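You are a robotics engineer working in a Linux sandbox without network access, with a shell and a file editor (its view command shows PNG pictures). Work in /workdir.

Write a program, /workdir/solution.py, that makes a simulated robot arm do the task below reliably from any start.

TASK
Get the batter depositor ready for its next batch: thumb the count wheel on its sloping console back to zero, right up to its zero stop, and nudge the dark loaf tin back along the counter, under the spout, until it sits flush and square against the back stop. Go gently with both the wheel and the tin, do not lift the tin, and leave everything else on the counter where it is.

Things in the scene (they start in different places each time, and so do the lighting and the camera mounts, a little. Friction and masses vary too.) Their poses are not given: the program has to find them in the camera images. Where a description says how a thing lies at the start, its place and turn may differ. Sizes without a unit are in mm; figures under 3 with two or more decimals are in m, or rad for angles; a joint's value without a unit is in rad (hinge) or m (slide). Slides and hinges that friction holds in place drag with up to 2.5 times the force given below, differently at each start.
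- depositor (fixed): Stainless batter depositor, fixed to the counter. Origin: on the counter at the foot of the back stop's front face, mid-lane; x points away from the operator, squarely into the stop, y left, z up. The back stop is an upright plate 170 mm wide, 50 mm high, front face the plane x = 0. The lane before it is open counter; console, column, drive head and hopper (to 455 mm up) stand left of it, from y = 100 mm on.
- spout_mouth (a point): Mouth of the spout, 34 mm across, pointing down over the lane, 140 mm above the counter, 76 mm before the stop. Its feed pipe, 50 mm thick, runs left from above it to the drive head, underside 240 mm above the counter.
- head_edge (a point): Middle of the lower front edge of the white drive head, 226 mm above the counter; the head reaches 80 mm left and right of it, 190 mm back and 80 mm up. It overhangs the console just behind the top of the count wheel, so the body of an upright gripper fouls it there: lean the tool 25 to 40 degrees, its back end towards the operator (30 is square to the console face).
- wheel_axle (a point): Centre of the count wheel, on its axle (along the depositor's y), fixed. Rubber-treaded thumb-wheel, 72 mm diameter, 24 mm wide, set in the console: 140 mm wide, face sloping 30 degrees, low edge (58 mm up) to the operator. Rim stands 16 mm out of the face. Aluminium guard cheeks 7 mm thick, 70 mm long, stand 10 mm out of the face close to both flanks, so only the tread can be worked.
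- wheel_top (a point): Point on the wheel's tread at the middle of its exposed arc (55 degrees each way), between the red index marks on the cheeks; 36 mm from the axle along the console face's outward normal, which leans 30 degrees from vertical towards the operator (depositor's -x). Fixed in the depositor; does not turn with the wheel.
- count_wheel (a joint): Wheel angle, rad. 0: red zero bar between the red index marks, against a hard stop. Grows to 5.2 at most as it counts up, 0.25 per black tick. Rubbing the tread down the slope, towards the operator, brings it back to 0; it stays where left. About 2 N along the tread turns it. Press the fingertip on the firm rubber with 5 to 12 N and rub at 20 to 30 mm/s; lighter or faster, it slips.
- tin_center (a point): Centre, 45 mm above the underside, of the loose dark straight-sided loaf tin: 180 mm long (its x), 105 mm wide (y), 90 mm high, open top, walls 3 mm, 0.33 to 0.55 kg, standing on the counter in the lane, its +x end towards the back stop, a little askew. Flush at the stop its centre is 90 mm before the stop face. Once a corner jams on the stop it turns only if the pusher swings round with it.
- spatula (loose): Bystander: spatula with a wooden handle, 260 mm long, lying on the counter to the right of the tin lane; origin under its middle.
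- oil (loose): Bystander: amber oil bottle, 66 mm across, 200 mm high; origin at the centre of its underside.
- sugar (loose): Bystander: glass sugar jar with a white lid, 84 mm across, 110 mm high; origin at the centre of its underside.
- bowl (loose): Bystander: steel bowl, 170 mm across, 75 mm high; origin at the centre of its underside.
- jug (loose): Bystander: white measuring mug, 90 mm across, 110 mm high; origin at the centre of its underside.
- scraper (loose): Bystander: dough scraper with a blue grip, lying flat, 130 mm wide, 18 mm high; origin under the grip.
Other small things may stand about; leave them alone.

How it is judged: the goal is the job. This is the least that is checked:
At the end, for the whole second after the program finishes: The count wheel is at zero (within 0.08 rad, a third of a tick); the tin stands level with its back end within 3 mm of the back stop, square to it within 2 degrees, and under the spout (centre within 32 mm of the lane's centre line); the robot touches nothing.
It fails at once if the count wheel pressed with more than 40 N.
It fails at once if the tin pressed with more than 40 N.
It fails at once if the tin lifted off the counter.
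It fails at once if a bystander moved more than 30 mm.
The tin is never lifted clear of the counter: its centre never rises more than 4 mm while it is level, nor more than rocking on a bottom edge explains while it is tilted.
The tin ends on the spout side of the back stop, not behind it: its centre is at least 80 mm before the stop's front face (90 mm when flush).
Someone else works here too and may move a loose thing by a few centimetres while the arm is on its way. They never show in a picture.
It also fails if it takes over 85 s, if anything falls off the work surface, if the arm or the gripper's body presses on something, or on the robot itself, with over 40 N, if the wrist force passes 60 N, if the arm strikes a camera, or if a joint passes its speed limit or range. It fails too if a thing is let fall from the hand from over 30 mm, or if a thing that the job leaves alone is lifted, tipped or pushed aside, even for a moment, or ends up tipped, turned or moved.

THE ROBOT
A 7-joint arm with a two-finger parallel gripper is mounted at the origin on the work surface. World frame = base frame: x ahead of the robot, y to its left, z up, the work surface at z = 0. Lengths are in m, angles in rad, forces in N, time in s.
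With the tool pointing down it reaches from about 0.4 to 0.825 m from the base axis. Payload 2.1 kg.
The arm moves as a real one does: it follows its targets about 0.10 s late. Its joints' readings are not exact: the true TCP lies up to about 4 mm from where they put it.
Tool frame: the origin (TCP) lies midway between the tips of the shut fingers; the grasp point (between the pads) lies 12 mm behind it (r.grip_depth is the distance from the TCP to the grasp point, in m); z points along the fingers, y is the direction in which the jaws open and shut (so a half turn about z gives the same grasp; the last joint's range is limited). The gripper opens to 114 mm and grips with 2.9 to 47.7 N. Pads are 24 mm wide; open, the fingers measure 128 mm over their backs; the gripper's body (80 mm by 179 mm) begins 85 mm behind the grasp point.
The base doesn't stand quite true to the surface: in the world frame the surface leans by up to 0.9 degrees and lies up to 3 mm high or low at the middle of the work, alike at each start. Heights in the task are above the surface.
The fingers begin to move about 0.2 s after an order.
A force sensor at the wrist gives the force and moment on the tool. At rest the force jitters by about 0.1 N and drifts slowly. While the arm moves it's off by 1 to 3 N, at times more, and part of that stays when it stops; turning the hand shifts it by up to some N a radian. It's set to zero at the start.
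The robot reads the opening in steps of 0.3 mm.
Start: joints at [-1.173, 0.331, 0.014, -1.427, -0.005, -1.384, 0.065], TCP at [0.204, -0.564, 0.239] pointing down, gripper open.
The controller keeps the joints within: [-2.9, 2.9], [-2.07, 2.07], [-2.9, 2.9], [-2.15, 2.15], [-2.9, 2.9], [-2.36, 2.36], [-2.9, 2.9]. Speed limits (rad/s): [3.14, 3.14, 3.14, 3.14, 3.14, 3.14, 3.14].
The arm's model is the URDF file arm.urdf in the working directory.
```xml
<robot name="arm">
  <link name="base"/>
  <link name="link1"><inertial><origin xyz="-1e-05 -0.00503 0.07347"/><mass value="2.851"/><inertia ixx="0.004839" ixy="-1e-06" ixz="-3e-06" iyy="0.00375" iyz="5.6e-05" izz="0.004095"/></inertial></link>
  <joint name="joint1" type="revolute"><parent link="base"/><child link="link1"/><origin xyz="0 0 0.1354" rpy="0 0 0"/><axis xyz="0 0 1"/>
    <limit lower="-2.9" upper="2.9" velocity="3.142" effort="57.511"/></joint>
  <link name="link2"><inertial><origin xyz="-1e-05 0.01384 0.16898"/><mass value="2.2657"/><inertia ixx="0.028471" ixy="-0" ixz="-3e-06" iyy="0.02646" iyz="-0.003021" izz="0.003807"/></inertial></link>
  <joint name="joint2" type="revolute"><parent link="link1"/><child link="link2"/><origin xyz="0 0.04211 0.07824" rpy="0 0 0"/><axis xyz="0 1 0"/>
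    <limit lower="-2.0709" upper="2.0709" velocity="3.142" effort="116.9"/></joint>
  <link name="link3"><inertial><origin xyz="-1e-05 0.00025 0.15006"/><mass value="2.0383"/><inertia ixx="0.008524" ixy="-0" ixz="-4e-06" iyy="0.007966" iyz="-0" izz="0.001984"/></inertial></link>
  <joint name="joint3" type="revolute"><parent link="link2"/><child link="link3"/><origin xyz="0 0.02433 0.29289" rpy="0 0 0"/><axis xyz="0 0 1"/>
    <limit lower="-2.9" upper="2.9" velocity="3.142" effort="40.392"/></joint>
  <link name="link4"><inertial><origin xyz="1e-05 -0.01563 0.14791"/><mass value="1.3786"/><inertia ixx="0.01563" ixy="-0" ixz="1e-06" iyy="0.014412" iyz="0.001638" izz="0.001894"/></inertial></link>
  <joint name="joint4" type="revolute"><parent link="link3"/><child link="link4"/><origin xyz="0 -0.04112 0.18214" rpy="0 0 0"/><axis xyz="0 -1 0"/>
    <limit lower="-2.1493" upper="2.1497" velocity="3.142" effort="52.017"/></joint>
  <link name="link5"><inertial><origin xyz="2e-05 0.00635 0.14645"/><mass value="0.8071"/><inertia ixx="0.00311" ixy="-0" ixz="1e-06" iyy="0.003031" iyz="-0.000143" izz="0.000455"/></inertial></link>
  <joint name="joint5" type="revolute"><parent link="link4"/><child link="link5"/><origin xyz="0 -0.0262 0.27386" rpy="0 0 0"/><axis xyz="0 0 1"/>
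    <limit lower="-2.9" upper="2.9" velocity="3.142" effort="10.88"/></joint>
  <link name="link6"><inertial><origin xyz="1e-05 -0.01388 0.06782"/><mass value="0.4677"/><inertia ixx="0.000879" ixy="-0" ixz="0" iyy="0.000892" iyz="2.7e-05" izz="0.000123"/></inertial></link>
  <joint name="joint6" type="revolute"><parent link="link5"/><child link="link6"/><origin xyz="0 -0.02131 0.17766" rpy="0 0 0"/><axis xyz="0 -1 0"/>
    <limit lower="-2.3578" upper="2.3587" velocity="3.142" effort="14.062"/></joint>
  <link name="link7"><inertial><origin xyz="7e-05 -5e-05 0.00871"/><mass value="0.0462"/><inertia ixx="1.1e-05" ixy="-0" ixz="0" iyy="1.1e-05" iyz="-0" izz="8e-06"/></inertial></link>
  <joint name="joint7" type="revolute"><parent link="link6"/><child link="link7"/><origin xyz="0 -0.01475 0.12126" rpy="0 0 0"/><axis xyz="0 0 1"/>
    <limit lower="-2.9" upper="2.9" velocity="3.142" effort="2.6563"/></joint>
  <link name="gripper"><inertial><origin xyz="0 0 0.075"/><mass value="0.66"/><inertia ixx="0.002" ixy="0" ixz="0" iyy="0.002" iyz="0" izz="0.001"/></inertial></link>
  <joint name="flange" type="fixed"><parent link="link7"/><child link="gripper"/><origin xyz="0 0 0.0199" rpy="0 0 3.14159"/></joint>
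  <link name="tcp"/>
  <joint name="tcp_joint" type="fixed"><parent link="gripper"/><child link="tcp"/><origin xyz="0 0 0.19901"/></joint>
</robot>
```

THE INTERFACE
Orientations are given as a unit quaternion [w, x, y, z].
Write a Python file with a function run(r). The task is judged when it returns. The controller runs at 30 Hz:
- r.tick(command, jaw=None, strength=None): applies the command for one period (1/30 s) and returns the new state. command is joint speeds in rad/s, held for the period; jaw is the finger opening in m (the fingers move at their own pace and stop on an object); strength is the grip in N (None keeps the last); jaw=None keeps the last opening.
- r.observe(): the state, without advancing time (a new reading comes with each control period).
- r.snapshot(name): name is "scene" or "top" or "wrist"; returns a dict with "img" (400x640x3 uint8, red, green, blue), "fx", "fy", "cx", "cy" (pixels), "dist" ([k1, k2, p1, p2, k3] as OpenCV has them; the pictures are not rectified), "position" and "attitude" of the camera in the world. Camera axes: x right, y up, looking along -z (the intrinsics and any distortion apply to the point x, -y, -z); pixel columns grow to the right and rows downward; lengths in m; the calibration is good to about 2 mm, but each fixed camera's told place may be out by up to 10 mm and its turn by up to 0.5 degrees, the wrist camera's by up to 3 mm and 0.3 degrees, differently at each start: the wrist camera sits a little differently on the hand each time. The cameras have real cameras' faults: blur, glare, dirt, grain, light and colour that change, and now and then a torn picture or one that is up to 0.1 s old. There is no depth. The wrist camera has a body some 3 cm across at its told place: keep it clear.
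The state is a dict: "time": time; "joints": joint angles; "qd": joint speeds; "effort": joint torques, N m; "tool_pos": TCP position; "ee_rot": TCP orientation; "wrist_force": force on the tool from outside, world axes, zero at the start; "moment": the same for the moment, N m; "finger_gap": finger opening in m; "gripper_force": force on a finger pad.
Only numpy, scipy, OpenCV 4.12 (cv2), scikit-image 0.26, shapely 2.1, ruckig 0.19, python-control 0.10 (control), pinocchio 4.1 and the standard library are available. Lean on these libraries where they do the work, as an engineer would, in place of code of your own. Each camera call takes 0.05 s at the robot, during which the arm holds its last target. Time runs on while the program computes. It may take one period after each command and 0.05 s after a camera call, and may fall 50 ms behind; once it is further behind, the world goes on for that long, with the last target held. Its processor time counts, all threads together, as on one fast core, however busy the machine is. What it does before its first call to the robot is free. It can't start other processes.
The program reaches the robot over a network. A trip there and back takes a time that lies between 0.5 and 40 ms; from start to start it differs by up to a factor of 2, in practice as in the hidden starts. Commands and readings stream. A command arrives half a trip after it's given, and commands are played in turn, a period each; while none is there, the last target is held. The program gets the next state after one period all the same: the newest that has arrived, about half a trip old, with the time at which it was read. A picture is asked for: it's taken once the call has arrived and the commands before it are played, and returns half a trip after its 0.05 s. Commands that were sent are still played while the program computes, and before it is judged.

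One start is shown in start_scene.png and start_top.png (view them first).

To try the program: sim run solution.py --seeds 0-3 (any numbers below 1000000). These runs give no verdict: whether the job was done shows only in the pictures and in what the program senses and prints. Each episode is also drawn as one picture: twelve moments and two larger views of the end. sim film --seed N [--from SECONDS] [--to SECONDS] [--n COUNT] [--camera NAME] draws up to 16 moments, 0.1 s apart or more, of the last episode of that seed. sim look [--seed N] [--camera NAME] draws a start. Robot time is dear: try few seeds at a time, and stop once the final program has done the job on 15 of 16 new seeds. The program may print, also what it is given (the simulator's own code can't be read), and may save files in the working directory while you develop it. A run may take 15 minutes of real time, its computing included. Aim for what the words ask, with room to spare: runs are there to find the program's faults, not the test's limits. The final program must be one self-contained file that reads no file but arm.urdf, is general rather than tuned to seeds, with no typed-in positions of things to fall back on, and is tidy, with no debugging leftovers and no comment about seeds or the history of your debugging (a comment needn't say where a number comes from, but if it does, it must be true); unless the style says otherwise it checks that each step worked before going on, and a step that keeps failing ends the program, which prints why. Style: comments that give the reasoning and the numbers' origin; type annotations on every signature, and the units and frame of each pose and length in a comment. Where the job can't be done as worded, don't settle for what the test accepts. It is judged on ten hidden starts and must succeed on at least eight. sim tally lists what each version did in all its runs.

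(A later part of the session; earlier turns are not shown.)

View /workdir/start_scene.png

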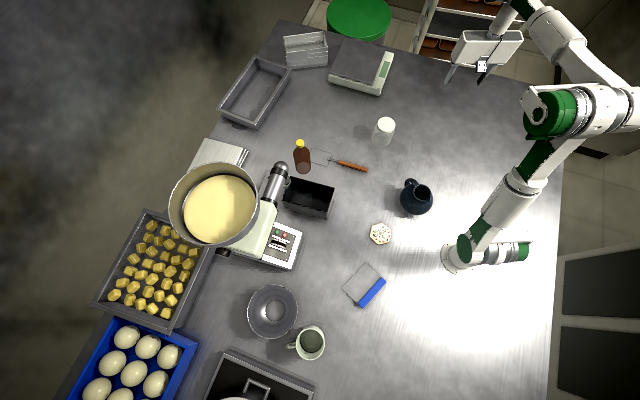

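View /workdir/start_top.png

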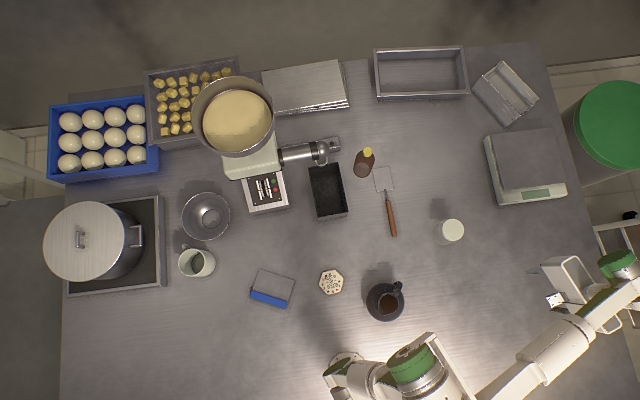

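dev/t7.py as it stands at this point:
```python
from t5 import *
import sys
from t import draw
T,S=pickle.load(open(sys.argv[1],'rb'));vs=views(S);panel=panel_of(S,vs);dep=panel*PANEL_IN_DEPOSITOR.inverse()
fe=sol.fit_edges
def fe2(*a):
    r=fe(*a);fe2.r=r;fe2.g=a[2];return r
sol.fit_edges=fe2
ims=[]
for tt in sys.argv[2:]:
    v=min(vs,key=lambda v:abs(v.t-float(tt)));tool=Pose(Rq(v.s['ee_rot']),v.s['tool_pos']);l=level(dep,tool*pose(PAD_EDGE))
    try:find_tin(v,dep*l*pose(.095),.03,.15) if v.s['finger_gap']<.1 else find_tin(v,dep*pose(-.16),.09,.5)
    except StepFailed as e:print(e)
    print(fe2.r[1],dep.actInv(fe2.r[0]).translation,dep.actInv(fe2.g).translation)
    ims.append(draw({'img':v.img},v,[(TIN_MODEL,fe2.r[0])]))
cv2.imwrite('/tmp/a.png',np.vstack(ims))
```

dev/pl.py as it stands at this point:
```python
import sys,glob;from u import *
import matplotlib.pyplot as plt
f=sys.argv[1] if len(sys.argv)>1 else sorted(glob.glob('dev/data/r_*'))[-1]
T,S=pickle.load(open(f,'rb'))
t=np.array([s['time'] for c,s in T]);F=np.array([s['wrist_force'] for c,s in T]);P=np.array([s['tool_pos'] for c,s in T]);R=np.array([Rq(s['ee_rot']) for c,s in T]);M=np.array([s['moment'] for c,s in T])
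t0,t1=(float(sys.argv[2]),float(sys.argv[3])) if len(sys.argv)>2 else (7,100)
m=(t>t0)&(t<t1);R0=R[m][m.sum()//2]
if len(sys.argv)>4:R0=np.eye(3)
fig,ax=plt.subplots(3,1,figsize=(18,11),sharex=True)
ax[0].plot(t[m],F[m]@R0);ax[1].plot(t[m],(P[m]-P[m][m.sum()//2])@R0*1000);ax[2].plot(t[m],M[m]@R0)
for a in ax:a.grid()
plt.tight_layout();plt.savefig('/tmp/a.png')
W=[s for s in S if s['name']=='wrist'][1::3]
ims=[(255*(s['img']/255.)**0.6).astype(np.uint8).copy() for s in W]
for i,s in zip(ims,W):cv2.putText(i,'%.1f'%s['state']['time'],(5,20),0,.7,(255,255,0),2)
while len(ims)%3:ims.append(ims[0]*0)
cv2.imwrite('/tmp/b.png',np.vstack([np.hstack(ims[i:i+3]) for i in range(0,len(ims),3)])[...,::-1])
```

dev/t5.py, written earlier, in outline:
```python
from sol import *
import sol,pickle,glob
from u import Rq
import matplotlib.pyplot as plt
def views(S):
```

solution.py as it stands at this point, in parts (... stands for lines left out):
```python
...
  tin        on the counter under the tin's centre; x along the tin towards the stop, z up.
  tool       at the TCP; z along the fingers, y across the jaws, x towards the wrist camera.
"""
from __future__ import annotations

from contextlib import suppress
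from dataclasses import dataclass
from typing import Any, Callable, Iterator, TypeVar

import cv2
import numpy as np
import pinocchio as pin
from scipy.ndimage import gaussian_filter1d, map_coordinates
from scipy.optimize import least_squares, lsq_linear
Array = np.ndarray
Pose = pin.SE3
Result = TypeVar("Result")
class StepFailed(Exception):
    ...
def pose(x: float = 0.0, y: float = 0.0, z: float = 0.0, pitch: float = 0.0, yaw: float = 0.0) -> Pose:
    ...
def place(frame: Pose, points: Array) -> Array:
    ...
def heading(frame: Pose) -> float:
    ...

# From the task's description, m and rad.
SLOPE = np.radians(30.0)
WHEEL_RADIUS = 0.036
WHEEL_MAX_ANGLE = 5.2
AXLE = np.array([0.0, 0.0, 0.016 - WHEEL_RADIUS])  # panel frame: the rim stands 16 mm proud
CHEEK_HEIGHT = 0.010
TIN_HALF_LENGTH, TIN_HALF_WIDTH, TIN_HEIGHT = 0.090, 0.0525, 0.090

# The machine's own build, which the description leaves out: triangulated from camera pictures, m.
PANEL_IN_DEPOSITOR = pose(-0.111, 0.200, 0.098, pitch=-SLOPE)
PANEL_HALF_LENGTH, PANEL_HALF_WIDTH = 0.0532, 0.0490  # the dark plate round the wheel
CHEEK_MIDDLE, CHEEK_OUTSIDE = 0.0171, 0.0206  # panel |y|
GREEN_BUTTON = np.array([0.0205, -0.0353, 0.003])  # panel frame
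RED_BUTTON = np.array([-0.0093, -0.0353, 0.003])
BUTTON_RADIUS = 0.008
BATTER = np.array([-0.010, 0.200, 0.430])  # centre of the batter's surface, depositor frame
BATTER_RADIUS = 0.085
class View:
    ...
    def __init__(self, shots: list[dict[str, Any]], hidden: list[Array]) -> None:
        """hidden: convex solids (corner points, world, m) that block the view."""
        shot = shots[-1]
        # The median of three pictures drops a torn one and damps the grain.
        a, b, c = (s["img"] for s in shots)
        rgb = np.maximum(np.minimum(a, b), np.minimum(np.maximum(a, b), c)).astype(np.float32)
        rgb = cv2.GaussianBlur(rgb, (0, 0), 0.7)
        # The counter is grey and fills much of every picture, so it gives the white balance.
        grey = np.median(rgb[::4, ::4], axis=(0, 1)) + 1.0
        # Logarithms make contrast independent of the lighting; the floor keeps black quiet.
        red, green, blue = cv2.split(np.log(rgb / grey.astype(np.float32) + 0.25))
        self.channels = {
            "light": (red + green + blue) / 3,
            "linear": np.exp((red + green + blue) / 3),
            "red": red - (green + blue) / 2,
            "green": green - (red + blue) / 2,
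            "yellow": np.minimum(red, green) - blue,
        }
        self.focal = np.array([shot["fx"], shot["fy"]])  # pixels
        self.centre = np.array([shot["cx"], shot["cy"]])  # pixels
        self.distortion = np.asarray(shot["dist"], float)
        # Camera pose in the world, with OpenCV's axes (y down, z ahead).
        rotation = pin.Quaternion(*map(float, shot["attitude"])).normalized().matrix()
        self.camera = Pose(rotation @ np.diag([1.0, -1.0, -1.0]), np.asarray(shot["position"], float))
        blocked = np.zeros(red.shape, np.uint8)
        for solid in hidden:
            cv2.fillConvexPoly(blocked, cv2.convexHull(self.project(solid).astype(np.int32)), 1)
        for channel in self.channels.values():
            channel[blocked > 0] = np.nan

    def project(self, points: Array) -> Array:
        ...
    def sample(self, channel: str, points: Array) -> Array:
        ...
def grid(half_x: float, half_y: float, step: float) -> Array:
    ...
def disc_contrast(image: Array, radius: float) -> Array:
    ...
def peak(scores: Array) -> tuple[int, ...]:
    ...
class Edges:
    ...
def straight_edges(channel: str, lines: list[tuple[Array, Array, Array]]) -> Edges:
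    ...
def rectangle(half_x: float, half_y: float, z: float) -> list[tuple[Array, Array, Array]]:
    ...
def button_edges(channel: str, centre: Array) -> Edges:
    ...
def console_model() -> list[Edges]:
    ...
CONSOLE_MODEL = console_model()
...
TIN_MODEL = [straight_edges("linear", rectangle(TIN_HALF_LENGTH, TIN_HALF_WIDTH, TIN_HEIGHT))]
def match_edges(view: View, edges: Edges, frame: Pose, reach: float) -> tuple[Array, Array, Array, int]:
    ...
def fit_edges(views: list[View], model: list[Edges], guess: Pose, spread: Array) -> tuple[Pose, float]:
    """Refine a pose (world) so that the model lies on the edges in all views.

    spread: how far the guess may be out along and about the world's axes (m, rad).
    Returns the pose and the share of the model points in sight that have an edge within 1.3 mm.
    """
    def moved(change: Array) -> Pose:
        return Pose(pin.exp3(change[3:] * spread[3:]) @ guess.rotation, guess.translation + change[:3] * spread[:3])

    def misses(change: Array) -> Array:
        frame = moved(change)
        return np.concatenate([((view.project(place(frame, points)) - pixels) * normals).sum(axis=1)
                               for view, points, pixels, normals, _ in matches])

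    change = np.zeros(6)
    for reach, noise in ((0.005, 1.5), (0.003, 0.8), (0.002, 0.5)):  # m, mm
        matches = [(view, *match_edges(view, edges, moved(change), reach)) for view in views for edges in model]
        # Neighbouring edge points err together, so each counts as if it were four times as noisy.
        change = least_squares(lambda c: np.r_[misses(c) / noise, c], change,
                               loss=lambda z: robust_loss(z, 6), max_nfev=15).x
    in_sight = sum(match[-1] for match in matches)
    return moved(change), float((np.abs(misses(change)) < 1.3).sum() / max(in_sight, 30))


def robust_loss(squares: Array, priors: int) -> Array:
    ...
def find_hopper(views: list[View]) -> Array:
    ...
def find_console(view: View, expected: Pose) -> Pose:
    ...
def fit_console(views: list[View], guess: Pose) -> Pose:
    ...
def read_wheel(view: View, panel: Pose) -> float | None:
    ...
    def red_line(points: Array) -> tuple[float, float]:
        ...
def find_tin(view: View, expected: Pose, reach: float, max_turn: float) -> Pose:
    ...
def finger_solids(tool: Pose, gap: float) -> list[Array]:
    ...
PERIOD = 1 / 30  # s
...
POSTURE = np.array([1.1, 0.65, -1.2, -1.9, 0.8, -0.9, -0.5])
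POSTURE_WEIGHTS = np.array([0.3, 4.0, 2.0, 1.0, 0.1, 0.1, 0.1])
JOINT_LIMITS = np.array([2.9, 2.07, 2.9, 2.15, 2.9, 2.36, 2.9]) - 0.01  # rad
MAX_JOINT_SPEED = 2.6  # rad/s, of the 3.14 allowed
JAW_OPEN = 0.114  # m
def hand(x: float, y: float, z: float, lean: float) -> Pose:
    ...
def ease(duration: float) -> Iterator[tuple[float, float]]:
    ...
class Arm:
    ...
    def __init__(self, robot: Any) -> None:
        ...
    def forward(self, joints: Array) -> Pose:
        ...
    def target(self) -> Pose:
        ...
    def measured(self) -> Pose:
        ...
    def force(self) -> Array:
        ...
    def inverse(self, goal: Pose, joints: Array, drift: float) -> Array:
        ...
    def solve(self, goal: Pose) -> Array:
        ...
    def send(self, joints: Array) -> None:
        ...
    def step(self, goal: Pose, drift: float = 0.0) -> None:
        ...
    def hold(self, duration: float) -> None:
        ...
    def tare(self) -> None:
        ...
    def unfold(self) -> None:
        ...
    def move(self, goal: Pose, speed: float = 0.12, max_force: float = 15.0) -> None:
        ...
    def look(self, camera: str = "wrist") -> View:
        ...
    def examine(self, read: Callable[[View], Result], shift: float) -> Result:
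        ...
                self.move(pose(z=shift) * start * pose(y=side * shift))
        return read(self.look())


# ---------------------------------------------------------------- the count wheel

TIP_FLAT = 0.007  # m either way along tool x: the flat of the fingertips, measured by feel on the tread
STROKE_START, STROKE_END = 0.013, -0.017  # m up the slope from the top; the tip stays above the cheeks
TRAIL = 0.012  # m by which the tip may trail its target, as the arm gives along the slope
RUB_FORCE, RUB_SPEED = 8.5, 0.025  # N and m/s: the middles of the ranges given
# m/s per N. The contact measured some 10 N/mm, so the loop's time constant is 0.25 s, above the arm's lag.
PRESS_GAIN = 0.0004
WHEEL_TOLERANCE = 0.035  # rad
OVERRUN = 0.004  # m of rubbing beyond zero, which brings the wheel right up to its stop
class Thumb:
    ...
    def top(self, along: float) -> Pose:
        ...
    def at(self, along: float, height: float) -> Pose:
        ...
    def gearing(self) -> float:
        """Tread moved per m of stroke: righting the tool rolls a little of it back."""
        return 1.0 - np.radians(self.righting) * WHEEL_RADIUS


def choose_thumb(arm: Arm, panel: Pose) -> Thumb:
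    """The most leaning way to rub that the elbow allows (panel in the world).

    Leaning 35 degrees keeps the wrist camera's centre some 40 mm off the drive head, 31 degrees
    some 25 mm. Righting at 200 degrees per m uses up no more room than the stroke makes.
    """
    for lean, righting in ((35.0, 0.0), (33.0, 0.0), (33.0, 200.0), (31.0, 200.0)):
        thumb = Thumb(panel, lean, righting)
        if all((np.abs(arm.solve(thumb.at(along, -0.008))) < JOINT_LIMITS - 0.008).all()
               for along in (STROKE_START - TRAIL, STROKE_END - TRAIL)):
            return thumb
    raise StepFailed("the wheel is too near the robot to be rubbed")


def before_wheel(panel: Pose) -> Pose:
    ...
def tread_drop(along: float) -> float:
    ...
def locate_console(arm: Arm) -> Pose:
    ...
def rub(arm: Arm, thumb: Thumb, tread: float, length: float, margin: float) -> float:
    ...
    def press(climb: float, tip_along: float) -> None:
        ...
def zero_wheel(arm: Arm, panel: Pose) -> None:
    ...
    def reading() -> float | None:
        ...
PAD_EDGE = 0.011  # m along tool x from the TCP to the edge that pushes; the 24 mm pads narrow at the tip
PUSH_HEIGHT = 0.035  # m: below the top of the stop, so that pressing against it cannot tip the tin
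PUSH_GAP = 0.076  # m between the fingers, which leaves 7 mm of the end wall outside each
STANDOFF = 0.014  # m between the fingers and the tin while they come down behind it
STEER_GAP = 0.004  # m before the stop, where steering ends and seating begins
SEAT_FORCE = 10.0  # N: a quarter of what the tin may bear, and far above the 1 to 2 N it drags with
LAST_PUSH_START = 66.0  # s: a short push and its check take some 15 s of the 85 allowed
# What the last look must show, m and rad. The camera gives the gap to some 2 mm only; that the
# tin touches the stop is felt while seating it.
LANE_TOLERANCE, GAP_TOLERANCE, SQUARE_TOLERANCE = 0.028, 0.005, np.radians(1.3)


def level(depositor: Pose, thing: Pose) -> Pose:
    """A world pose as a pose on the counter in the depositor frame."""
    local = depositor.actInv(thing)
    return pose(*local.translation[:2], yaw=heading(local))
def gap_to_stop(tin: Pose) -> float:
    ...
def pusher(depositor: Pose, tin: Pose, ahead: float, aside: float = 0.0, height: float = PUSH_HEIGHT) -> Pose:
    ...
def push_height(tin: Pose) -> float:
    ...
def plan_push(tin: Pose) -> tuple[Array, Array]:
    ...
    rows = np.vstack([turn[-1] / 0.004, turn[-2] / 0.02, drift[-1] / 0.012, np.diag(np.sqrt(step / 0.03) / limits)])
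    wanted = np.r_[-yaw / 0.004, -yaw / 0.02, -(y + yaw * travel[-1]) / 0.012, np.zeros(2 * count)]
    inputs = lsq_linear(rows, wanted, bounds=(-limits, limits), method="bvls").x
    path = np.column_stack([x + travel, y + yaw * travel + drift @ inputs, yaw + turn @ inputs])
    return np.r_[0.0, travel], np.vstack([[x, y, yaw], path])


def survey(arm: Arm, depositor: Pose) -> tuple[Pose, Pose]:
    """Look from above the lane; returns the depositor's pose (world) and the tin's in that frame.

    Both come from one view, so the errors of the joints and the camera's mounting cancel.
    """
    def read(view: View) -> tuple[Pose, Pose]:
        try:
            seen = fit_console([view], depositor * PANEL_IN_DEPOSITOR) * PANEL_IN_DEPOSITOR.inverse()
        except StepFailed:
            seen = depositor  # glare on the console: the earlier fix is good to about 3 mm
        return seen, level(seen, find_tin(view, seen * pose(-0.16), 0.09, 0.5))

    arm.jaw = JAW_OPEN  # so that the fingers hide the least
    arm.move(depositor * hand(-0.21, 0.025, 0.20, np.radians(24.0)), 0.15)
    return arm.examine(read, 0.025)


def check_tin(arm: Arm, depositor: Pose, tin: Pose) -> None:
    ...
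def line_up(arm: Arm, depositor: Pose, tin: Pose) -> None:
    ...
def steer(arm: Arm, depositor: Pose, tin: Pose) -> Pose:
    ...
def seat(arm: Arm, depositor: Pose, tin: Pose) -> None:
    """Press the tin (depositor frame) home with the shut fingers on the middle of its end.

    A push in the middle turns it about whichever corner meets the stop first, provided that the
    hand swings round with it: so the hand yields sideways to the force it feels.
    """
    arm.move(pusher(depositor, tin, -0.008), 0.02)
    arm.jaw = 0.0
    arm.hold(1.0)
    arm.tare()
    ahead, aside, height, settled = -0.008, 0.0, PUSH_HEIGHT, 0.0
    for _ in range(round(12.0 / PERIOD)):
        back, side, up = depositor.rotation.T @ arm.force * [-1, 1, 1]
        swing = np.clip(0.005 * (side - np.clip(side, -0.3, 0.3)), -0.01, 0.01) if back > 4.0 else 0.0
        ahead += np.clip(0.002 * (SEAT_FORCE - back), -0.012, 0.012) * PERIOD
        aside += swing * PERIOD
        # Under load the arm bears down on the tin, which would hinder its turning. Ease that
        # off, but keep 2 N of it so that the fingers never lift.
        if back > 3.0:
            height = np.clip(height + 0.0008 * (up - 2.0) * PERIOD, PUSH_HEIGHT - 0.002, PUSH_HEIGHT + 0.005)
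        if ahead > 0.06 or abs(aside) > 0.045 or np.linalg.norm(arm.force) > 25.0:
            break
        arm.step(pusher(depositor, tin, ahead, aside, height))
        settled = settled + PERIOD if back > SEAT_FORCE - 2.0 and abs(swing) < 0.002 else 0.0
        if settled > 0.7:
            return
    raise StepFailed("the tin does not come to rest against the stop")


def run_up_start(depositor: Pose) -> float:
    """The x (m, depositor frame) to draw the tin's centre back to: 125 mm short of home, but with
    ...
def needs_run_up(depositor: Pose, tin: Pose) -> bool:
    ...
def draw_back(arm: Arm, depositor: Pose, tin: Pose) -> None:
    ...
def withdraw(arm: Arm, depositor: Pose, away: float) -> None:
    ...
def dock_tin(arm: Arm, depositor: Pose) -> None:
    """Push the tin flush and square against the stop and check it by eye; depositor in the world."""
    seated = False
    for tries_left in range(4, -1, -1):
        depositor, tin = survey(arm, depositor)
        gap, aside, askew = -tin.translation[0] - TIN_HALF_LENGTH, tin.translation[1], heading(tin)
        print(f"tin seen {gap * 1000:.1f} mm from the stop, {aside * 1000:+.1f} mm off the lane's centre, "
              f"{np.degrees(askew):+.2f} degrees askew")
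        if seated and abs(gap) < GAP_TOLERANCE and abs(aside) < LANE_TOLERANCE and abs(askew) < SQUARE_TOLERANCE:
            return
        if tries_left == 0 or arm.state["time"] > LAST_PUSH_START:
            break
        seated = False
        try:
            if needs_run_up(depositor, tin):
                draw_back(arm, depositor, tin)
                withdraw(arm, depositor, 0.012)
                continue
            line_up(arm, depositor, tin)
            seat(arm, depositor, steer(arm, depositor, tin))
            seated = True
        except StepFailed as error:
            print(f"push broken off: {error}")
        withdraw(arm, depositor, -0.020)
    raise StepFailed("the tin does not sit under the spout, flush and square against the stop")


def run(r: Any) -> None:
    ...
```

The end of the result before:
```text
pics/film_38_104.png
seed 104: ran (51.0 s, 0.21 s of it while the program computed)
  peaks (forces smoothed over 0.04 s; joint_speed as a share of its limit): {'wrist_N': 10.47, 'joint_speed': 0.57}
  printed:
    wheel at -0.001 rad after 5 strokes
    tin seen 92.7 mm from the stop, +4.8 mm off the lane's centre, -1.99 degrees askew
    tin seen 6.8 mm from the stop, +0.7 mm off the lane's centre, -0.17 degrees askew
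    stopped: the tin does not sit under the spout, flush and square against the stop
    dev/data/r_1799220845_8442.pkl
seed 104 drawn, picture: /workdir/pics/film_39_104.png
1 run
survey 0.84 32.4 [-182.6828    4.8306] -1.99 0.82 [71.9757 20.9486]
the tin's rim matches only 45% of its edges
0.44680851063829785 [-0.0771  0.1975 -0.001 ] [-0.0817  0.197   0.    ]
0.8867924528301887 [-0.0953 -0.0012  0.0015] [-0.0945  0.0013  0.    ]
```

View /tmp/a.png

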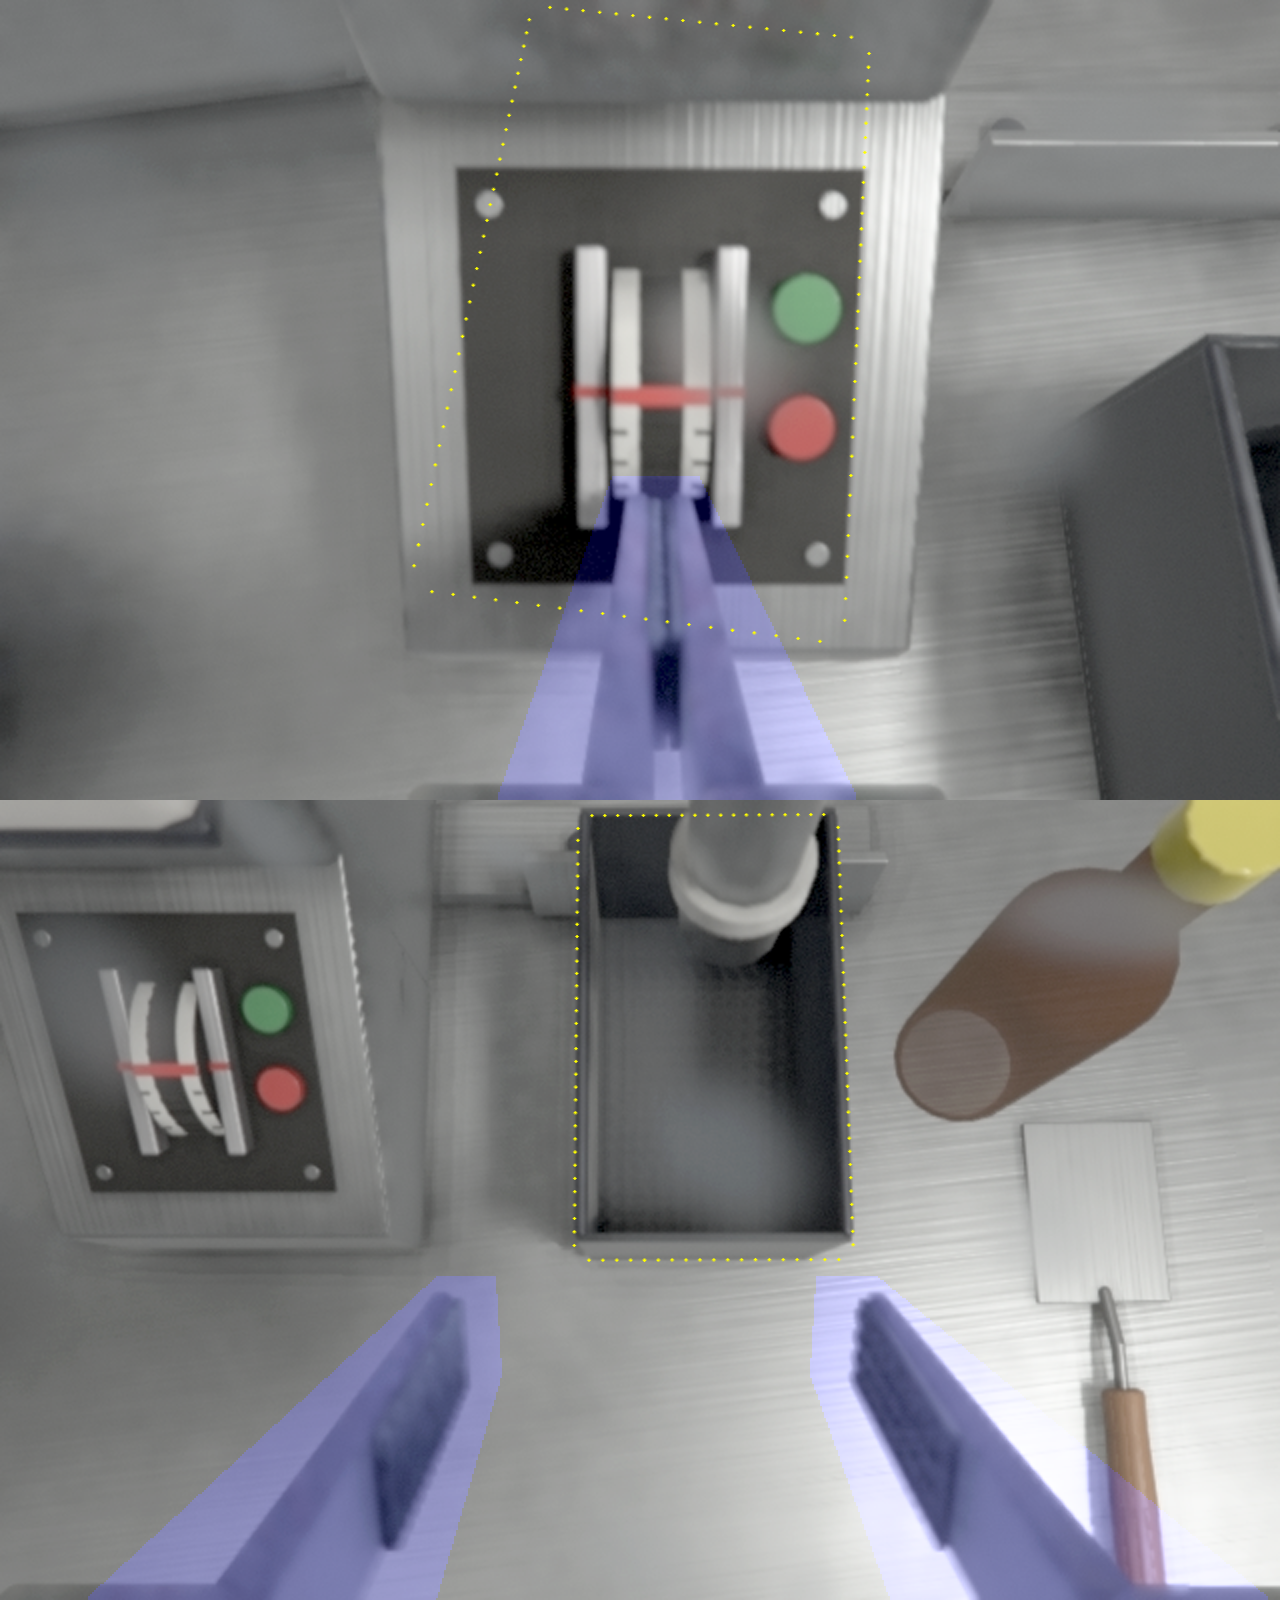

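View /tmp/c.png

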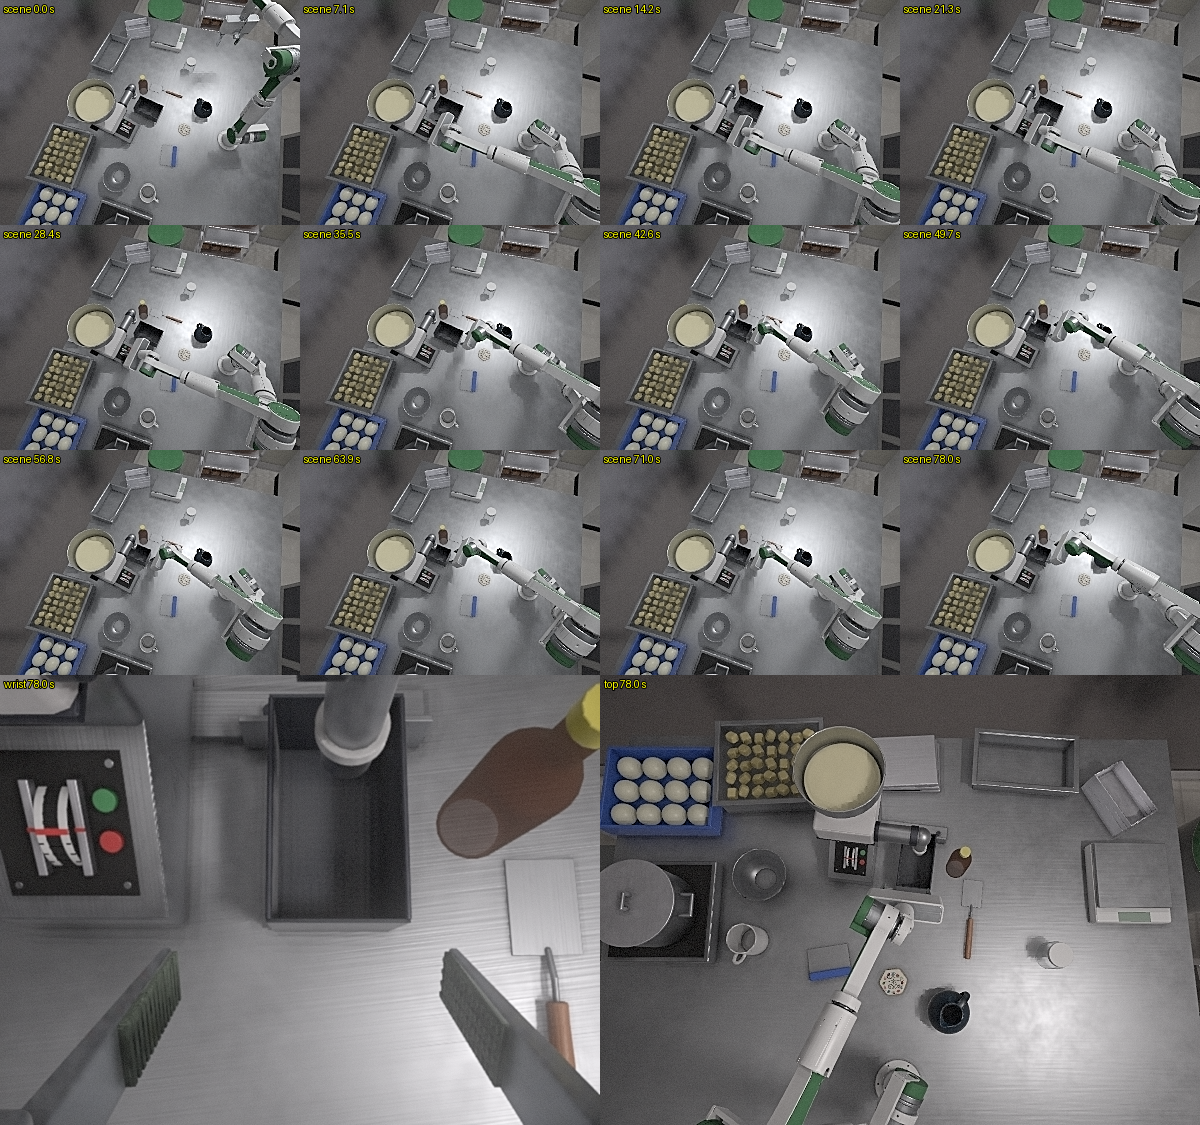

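```bash
cd /workdir; python - <<'E'
def rep(s,a,b):
    assert s.count(a)==1,(a,s.count(a));return s.replace(a,b)
s=open('solution.py').read()
s=rep(s,"def survey(arm: Arm, depositor: Pose) ->","def survey(arm: Arm, depositor: Pose, seated: bool) ->")
s=rep(s,'''camera's mounting cancel.
    """
    def read(view: View) -> tuple[Pose, Pose]:
''','''camera's mounting cancel.
    seated says that the tin should be at the stop.
    """
    def read(view: View) -> tuple[Pose, Pose]:
        """The depositor (world) and the tin (depositor frame) in one view."""
''')
s=rep(s,"    arm.move(depositor * hand(-0.21, 0.025, 0.20,","    # The camera is then above the TCP. It must stand over the tin: from behind it, the foot of\n    # the near wall would pass for the rim.\n    arm.move(depositor * hand(-0.175 if seated else -0.21, 0.025, 0.20,")
s=rep(s,"survey(arm, depositor)","survey(arm, depositor, seated)")
s=rep(s,"    def moved(change: Array) -> Pose:\n",'    def moved(change: Array) -> Pose:\n        """The guess (world) changed by these multiples of the spread."""\n')
s=rep(s,"    def misses(change: Array) -> Array:\n",'    def misses(change: Array) -> Array:\n        """Distances (mm) of the matched model points from their edges."""\n')
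open('solution.py','w').write(s)
E
sim run solution.py --seeds 104 | grep -v drawn;  sim run solution.py --seeds 200-207 | grep -v drawn
```

```text
seed 104: ran (50.65 s, 0.33 s of it while the program computed)
  peaks (forces smoothed over 0.04 s; joint_speed as a share of its limit): {'wrist_N': 10.47, 'joint_speed': 0.57}
  printed:
    wheel at -0.001 rad after 5 strokes
    tin seen 92.7 mm from the stop, +4.8 mm off the lane's centre, -1.99 degrees askew
    tin seen -0.2 mm from the stop, +1.0 mm off the lane's centre, -0.12 degrees askew
    done: the wheel is at zero and the tin is against the stop
1 run
seed 200: ran (42.44 s, 0.23 s of it while the program computed)
  peaks (forces smoothed over 0.04 s; joint_speed as a share of its limit): {'wrist_N': 11.06, 'joint_speed': 0.57}
  printed:
    wheel at -0.000 rad after 3 strokes
    tin seen 81.0 mm from the stop, +0.3 mm off the lane's centre, -2.75 degrees askew
    tin seen -1.1 mm from the stop, -1.0 mm off the lane's centre, -0.02 degrees askew
    done: the wheel is at zero and the tin is against the stop
seed 201: ran (49.38 s, 0.28 s of it while the program computed)
  peaks (forces smoothed over 0.04 s; joint_speed as a share of its limit): {'wrist_N': 11.25, 'joint_speed': 0.57}
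  printed:
    wheel at +0.000 rad after 5 strokes
    tin seen 73.1 mm from the stop, -8.2 mm off the lane's centre, -7.64 degrees askew
    tin seen -0.2 mm from the stop, -10.5 mm off the lane's centre, -0.19 degrees askew
    done: the wheel is at zero and the tin is against the stop
seed 202: ran (45.59 s, 0.19 s of it while the program computed)
  peaks (forces smoothed over 0.04 s; joint_speed as a share of its limit): {'wrist_N': 11.46, 'joint_speed': 0.57}
  printed:
    wheel at +0.007 rad after 4 strokes
    tin seen 97.4 mm from the stop, -3.7 mm off the lane's centre, +7.84 degrees askew
    tin seen -0.4 mm from the stop, +5.0 mm off the lane's centre, +0.20 degrees askew
    done: the wheel is at zero and the tin is against the stop
seed 203: ran (46.14 s, 0.14 s of it while the program computed)
  peaks (forces smoothed over 0.04 s; joint_speed as a share of its limit): {'wrist_N': 12.57, 'joint_speed': 0.57}
  printed:
    wheel at +0.003 rad after 4 strokes
    tin seen 94.8 mm from the stop, +7.5 mm off the lane's centre, -1.07 degrees askew
    tin seen -1.0 mm from the stop, +2.7 mm off the lane's centre, +0.05 degrees askew
    done: the wheel is at zero and the tin is against the stop
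seed 204: ran (49.38 s, 0.17 s of it while the program computed)
  peaks (forces smoothed over 0.04 s; joint_speed as a share of its limit): {'wrist_N': 10.88, 'joint_speed': 0.57}
  printed:
    wheel at +0.000 rad after 4 strokes
    tin seen 113.9 mm from the stop, -8.6 mm off the lane's centre, -5.33 degrees askew
    tin seen -0.6 mm from the stop, -6.6 mm off the lane's centre, +0.05 degrees askew
    done: the wheel is at zero and the tin is against the stop
seed 205: ran (80.41 s, 0.47 s of it while the program computed)
  peaks (forces smoothed over 0.04 s; joint_speed as a share of its limit): {'wrist_N': 16.49, 'joint_speed': 0.57}
  printed:
    wheel at -0.002 rad after 2 strokes
    tin seen 90.3 mm from the stop, -9.4 mm off the lane's centre, -9.00 degrees askew
    tin seen 9.1 mm from the stop, -12.3 mm off the lane's centre, +0.11 degrees askew
    tin seen 8.8 mm from the stop, -12.8 mm off the lane's centre, +0.09 degrees askew
    tin seen 9.9 mm from the stop, -12.7 mm off the lane's centre, +0.01 degrees askew
    tin seen 0.3 mm from the stop, -13.3 mm off the lane's centre, -0.08 degrees askew
    done: the wheel is at zero and the tin is against the stop
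seed 206: ran (44.93 s, 0.06 s of it while the program computed)
  peaks (forces smoothed over 0.04 s; joint_speed as a share of its limit): {'wrist_N': 11.3, 'joint_speed': 0.57}
  printed:
    wheel at +0.000 rad after 4 strokes
    tin seen 64.8 mm from the stop, -10.4 mm off the lane's centre, +8.21 degrees askew
    tin seen -0.6 mm from the stop, -0.1 mm off the lane's centre, -0.05 degrees askew
    done: the wheel is at zero and the tin is against the stop
seed 207: ran (42.78 s, 0.21 s of it while the program computed)
  peaks (forces smoothed over 0.04 s; joint_speed as a share of its limit): {'wrist_N': 15.46, 'joint_speed': 0.57}
  printed:
    wheel at +0.002 rad after 3 strokes
    tin seen 76.4 mm from the stop, -5.8 mm off the lane's centre, +3.97 degrees askew
    tin seen -0.8 mm from the stop, -2.5 mm off the lane's centre, +0.18 degrees askew
    done: the wheel is at zero and the tin is against the stop
8 run
```

```bash
cd /workdir; (cat solution.py; echo "LAST_PUSH_START=30"; cat dev/rec.py) > dev/exp.py; sim run dev/exp.py --seeds 205; f=$(ls dev/data/r_* | tail -1); python dev/t7.py $f 21.5 60; cp /tmp/a.png /tmp/c.png; python dev/pl.py $f 9 42 w
```

View /tmp/c.png

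View /tmp/a.png

```text
seed 205: ran (39.98 s, 0.17 s of it while the program computed)
  peaks (forces smoothed over 0.04 s; joint_speed as a share of its limit): {'wrist_N': 16.49, 'joint_speed': 0.57}
  printed:
    wheel at -0.002 rad after 2 strokes
    tin seen 90.3 mm from the stop, -9.4 mm off the lane's centre, -9.00 degrees askew
    tin seen 9.4 mm from the stop, -12.5 mm off the lane's centre, +0.14 degrees askew
    stopped: the tin does not sit under the spout, flush and square against the stop
    dev/data/r_1799221274_2678.pkl
seed 205 drawn, picture: /workdir/pics/film_49_205.png
1 run
0.7604166666666666 [-0.1788 -0.0121 -0.0028] [-0.1798 -0.0113  0.    ]
0.7916666666666666 [-0.0966 -0.0145  0.0002] [-0.0955 -0.0154  0.    ]
```

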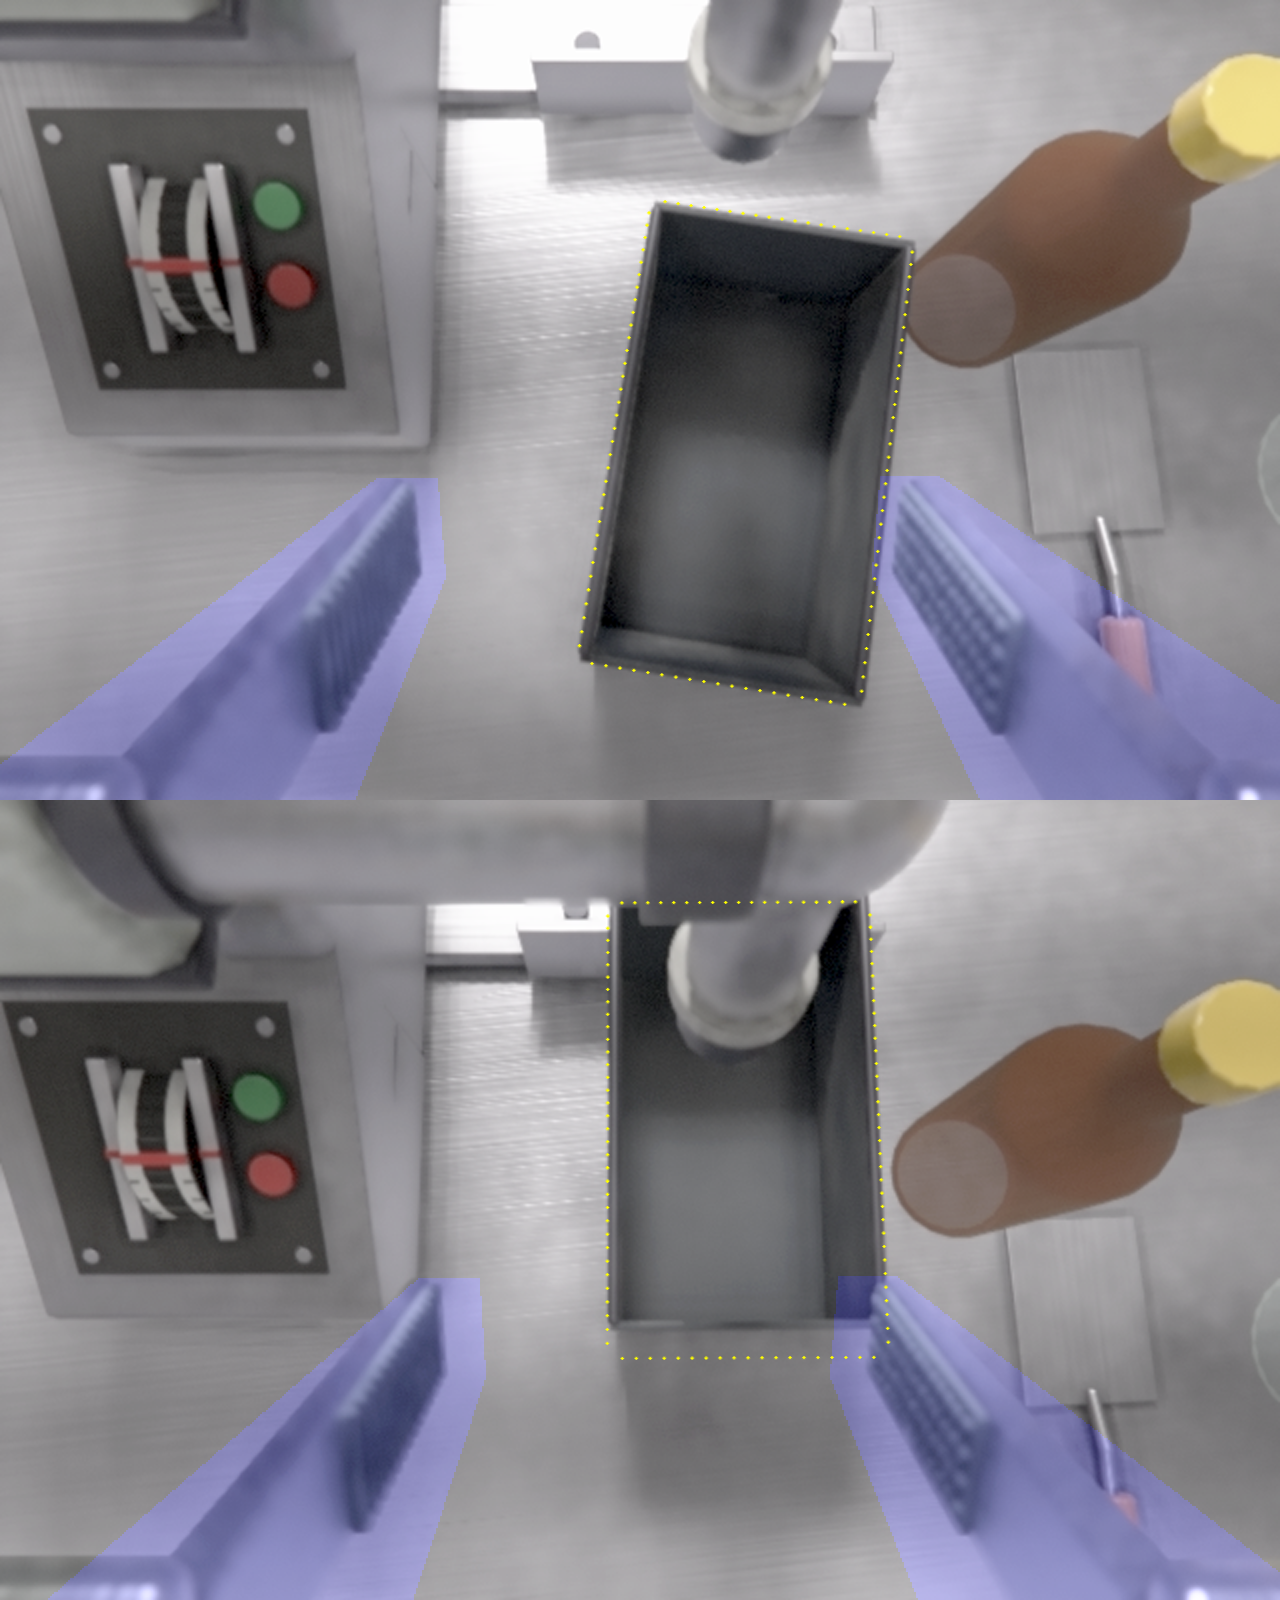

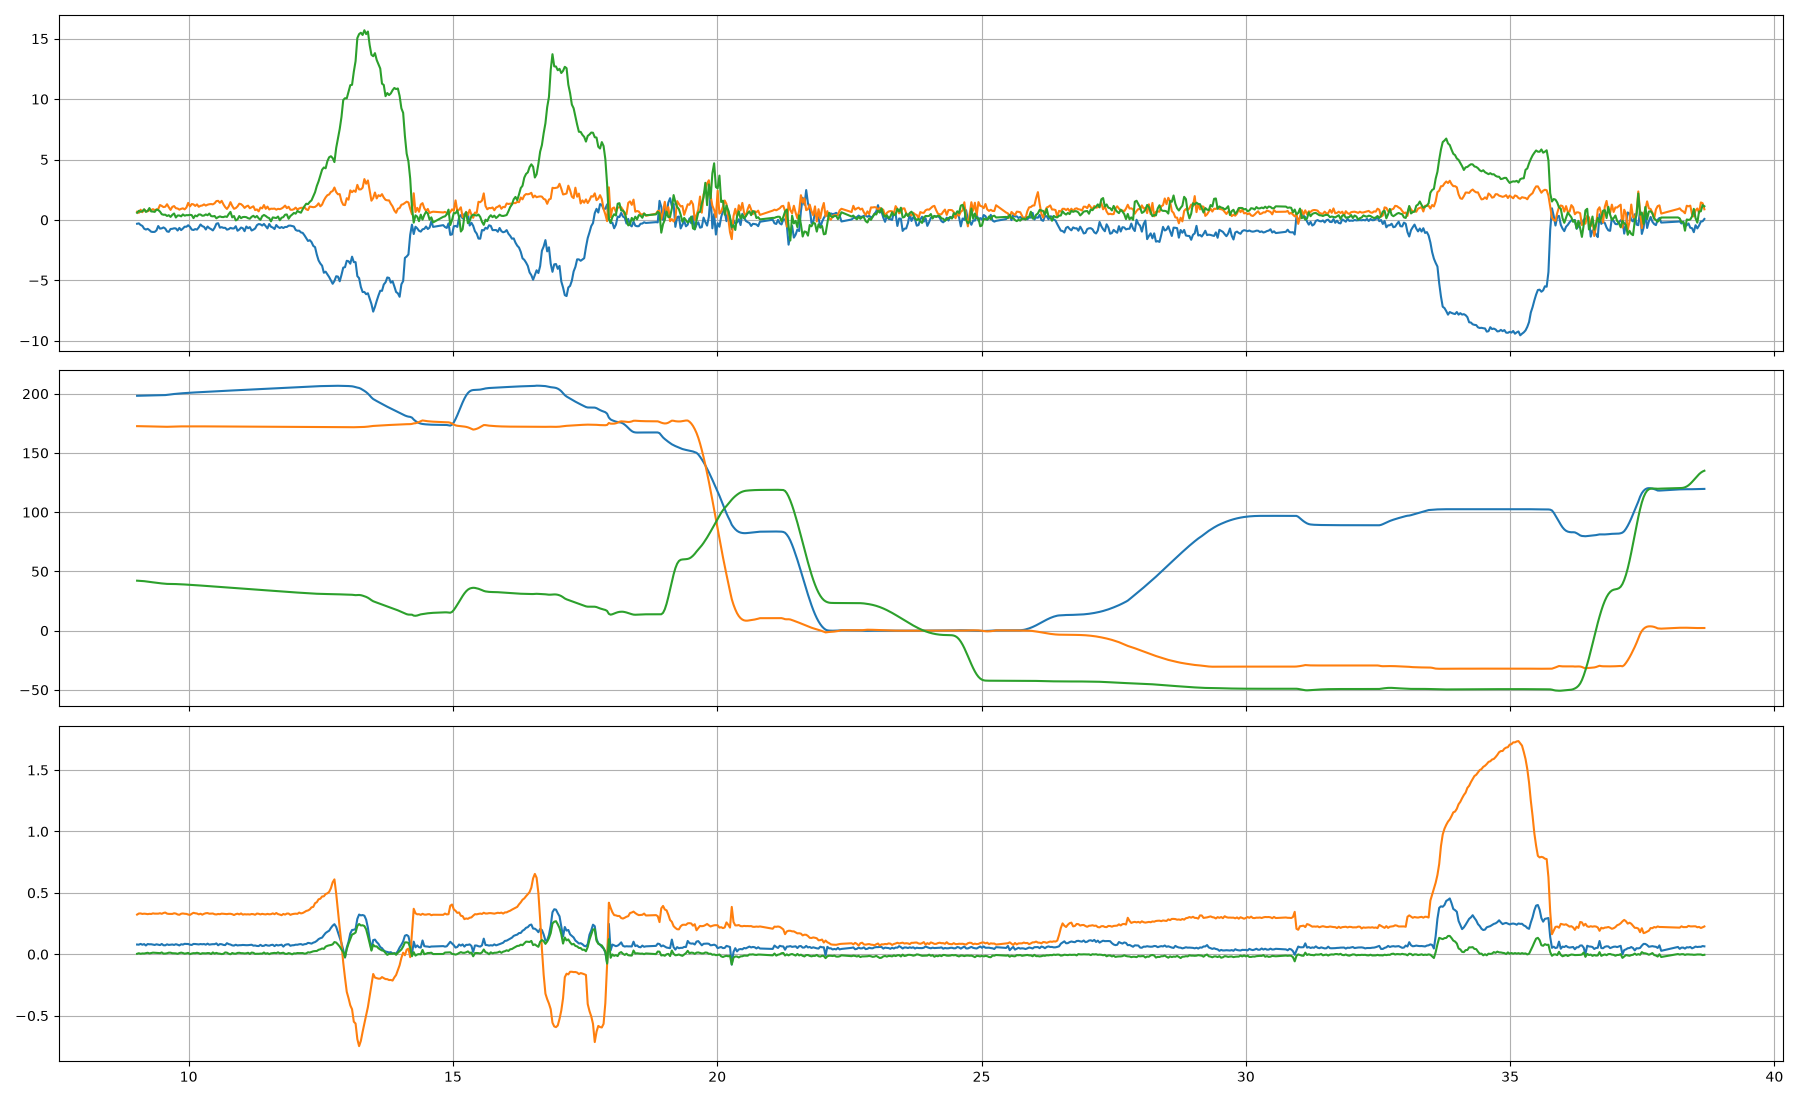

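```bash
cd /workdir; python - <<'E'
def rep(s,a,b):
    assert s.count(a)==1,(a,s.count(a));return s.replace(a,b)
s=open('solution.py').read()
s=rep(s,'''        blocked = np.zeros(red.shape, np.uint8)
        for solid in hidden:
''','''        self.hide(hidden)

    def hide(self, solids: list[Array]) -> None:
        """Blank out convex solids (corner points, world, m) that block the view."""
        blocked = np.zeros(self.channels["light"].shape, np.uint8)
        for solid in solids:
''')
s=rep(s,"TIN_HEIGHT = 0.090, 0.0525, 0.090\n","""TIN_HEIGHT = 0.090, 0.0525, 0.090
# Corners of boxes round the spout and its feed pipe, with 5 mm or more to spare (depositor frame).
OVER_THE_LANE = [np.array(list(product((-0.108, -0.044), (-0.032, 0.032), (0.135, 0.240)))),
                 np.array(list(product((-0.108, -0.044), (-0.032, 0.100), (0.235, 0.295))))]
""")
s=rep(s,"from typing","from itertools import product\nfrom typing")
s=rep(s,"        return seen, level(seen, find_tin(","        view.hide([place(seen, solid) for solid in OVER_THE_LANE])\n        return seen, level(seen, find_tin(")
s=rep(s,"        if settled > 0.7:\n            return\n","""        if settled > 0.7:
            # Whatever holds the tin is the stop only if the fingers are a tin's length from it.
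            short = -level(depositor, arm.measured * pose(PAD_EDGE)).translation[0] - 2 * TIN_HALF_LENGTH
            if short > 0.005:
                raise StepFailed(f"the tin is held {short * 1000:.0f} mm short of the stop")
            return
""")
s=rep(s,"The camera gives the gap to some 2 mm only; that the\n# tin touches the stop is felt while seating it.","That the tin touches the stop is felt while seating\n# it; a shadow can put the camera's gap out by several mm, so that only guards against a later shift.")
s=rep(s,"0.028, 0.005, np","0.028, 0.012, np")
s=rep(s,"= 0.013, -0.017","= 0.010, -0.018")
s=rep(s,"(31.0, 200.0))","(30.5, 200.0))");s=rep(s,"head, 31 degrees","head, 30.5 degrees")
open('solution.py','w').write(s)
E
cp solution.py dev/sol.py; sed -i 's/\.013/.010/g; s/-\.029/-.030/' dev/t10.py; python dev/t10.py | grep -v "^('q4 [sldrw][uitredw]"; cat > dev/t13.py <<'E'
from t5 import *
import sys
for f in sys.argv[1:]:
    T,S=pickle.load(open(f,'rb'));vs=views(S);panel=panel_of(S,vs);dep=panel*PANEL_IN_DEPOSITOR.inverse();o=[]
    for v in vs:
        l=dep.actInv(v.s['tool_pos'])
        if l[1]<.1 and l[2]>.185:
            try:
                d=fit_console([v],panel)*PANEL_IN_DEPOSITOR.inverse();v.hide([place(d,s) for s in OVER_THE_LANE]);t=level(d,find_tin(v,d*pose(-.16),.09,.5));o.append(f'{t.translation[0]*1000:.1f} {t.translation[1]*1000:.1f} {np.degrees(heading(t)):.2f}')
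            except StepFailed as e:o.append(str(e))
    print(f[-12:],' | '.join(o))
E
python dev/t13.py $(ls dev/data/r_* | tail -n +2)
```

```text
('swing z', (0.28, (0.78, -0.07, 0, -0.12, 0.22)))
('q4 wheel', (0.017, (0.645, -0.29, 0, -0.12, 0.22)))
('q4 margin', (0.017, (0.645, -0.29, 0, -0.12, 0.22)))
('speed', (-1.928, (0.68, -0.2, 0, -0.21, -0.22)))
('cam-head', (0.025, (0.62, -0.2, 0, -0.21, -0.22)))
('cam-pipe', (0.032, (0.62, 0.06, 0.18, -0.12, 0.22)))
('cam-hopper', (0.059, (0.62, -0.29, -0.22, -0.21, -0.22)))
('body-head', (0.025, (0.645, -0.07, 0.18, -0.12, 0.22)))
('body-pipe', (0.016, (0.645, -0.07, 0.18, -0.12, 0.22)))
('body-oil', (0.0, (0.62, -0.07, -0.22, -0.12, -0.22)))
8496_614.pkl -171.0 3.2 -9.92 | -88.6 -4.2 0.55
511_7141.pkl -199.1 -2.8 -7.46 | -87.9 -4.1 0.29
834_2192.pkl -201.3 -4.5 -10.04 | -89.1 -8.2 -0.01
839_5620.pkl -148.7 1.9 -3.69 | -88.2 -0.4 0.16
846_3909.pkl -186.5 -4.0 -0.51 | -88.9 -2.2 -0.11
851_4810.pkl -187.0 7.7 7.48 | -89.1 9.4 -0.11
215_4146.pkl -156.0 -3.8 -3.12 | -155.8 -3.8 -2.98 | -89.6 -4.6 -0.16
350_2192.pkl -201.7 -4.7 -10.07 | -89.7 -40.5 0.05 | -219.5 -41.4 1.28 | -89.4 -14.4 0.00
466_2297.pkl -173.0 -0.6 -3.28 | -90.4 -4.1 3.41 | -87.6 -6.5 0.48
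800_7307.pkl -163.8 8.7 -7.48 | -88.4 1.0 0.23
882_4162.pkl -166.9 -8.4 -6.69
956_6064.pkl -171.4 5.1 -10.83 | -88.7 -3.7 -0.08
042_6892.pkl -150.0 -2.1 -5.88 | -88.3 -5.1 0.22
191_6064.pkl -171.5 5.5 -11.04 | -88.9 -3.9 -0.10
281_4162.pkl -166.9 -8.3 -6.69 | -89.5 -9.4 -0.22
399_6064.pkl -171.5 5.1 -10.85 | -88.6 -3.8 -0.07
483_4162.pkl -166.7 -8.4 -6.64 | -89.6 -9.4 -0.23
845_8442.pkl -182.5 4.9 -1.97 | -86.2 0.8 -0.07
274_2678.pkl -179.3 -9.6 -8.94 | -152.8 -12.7 0.29
```

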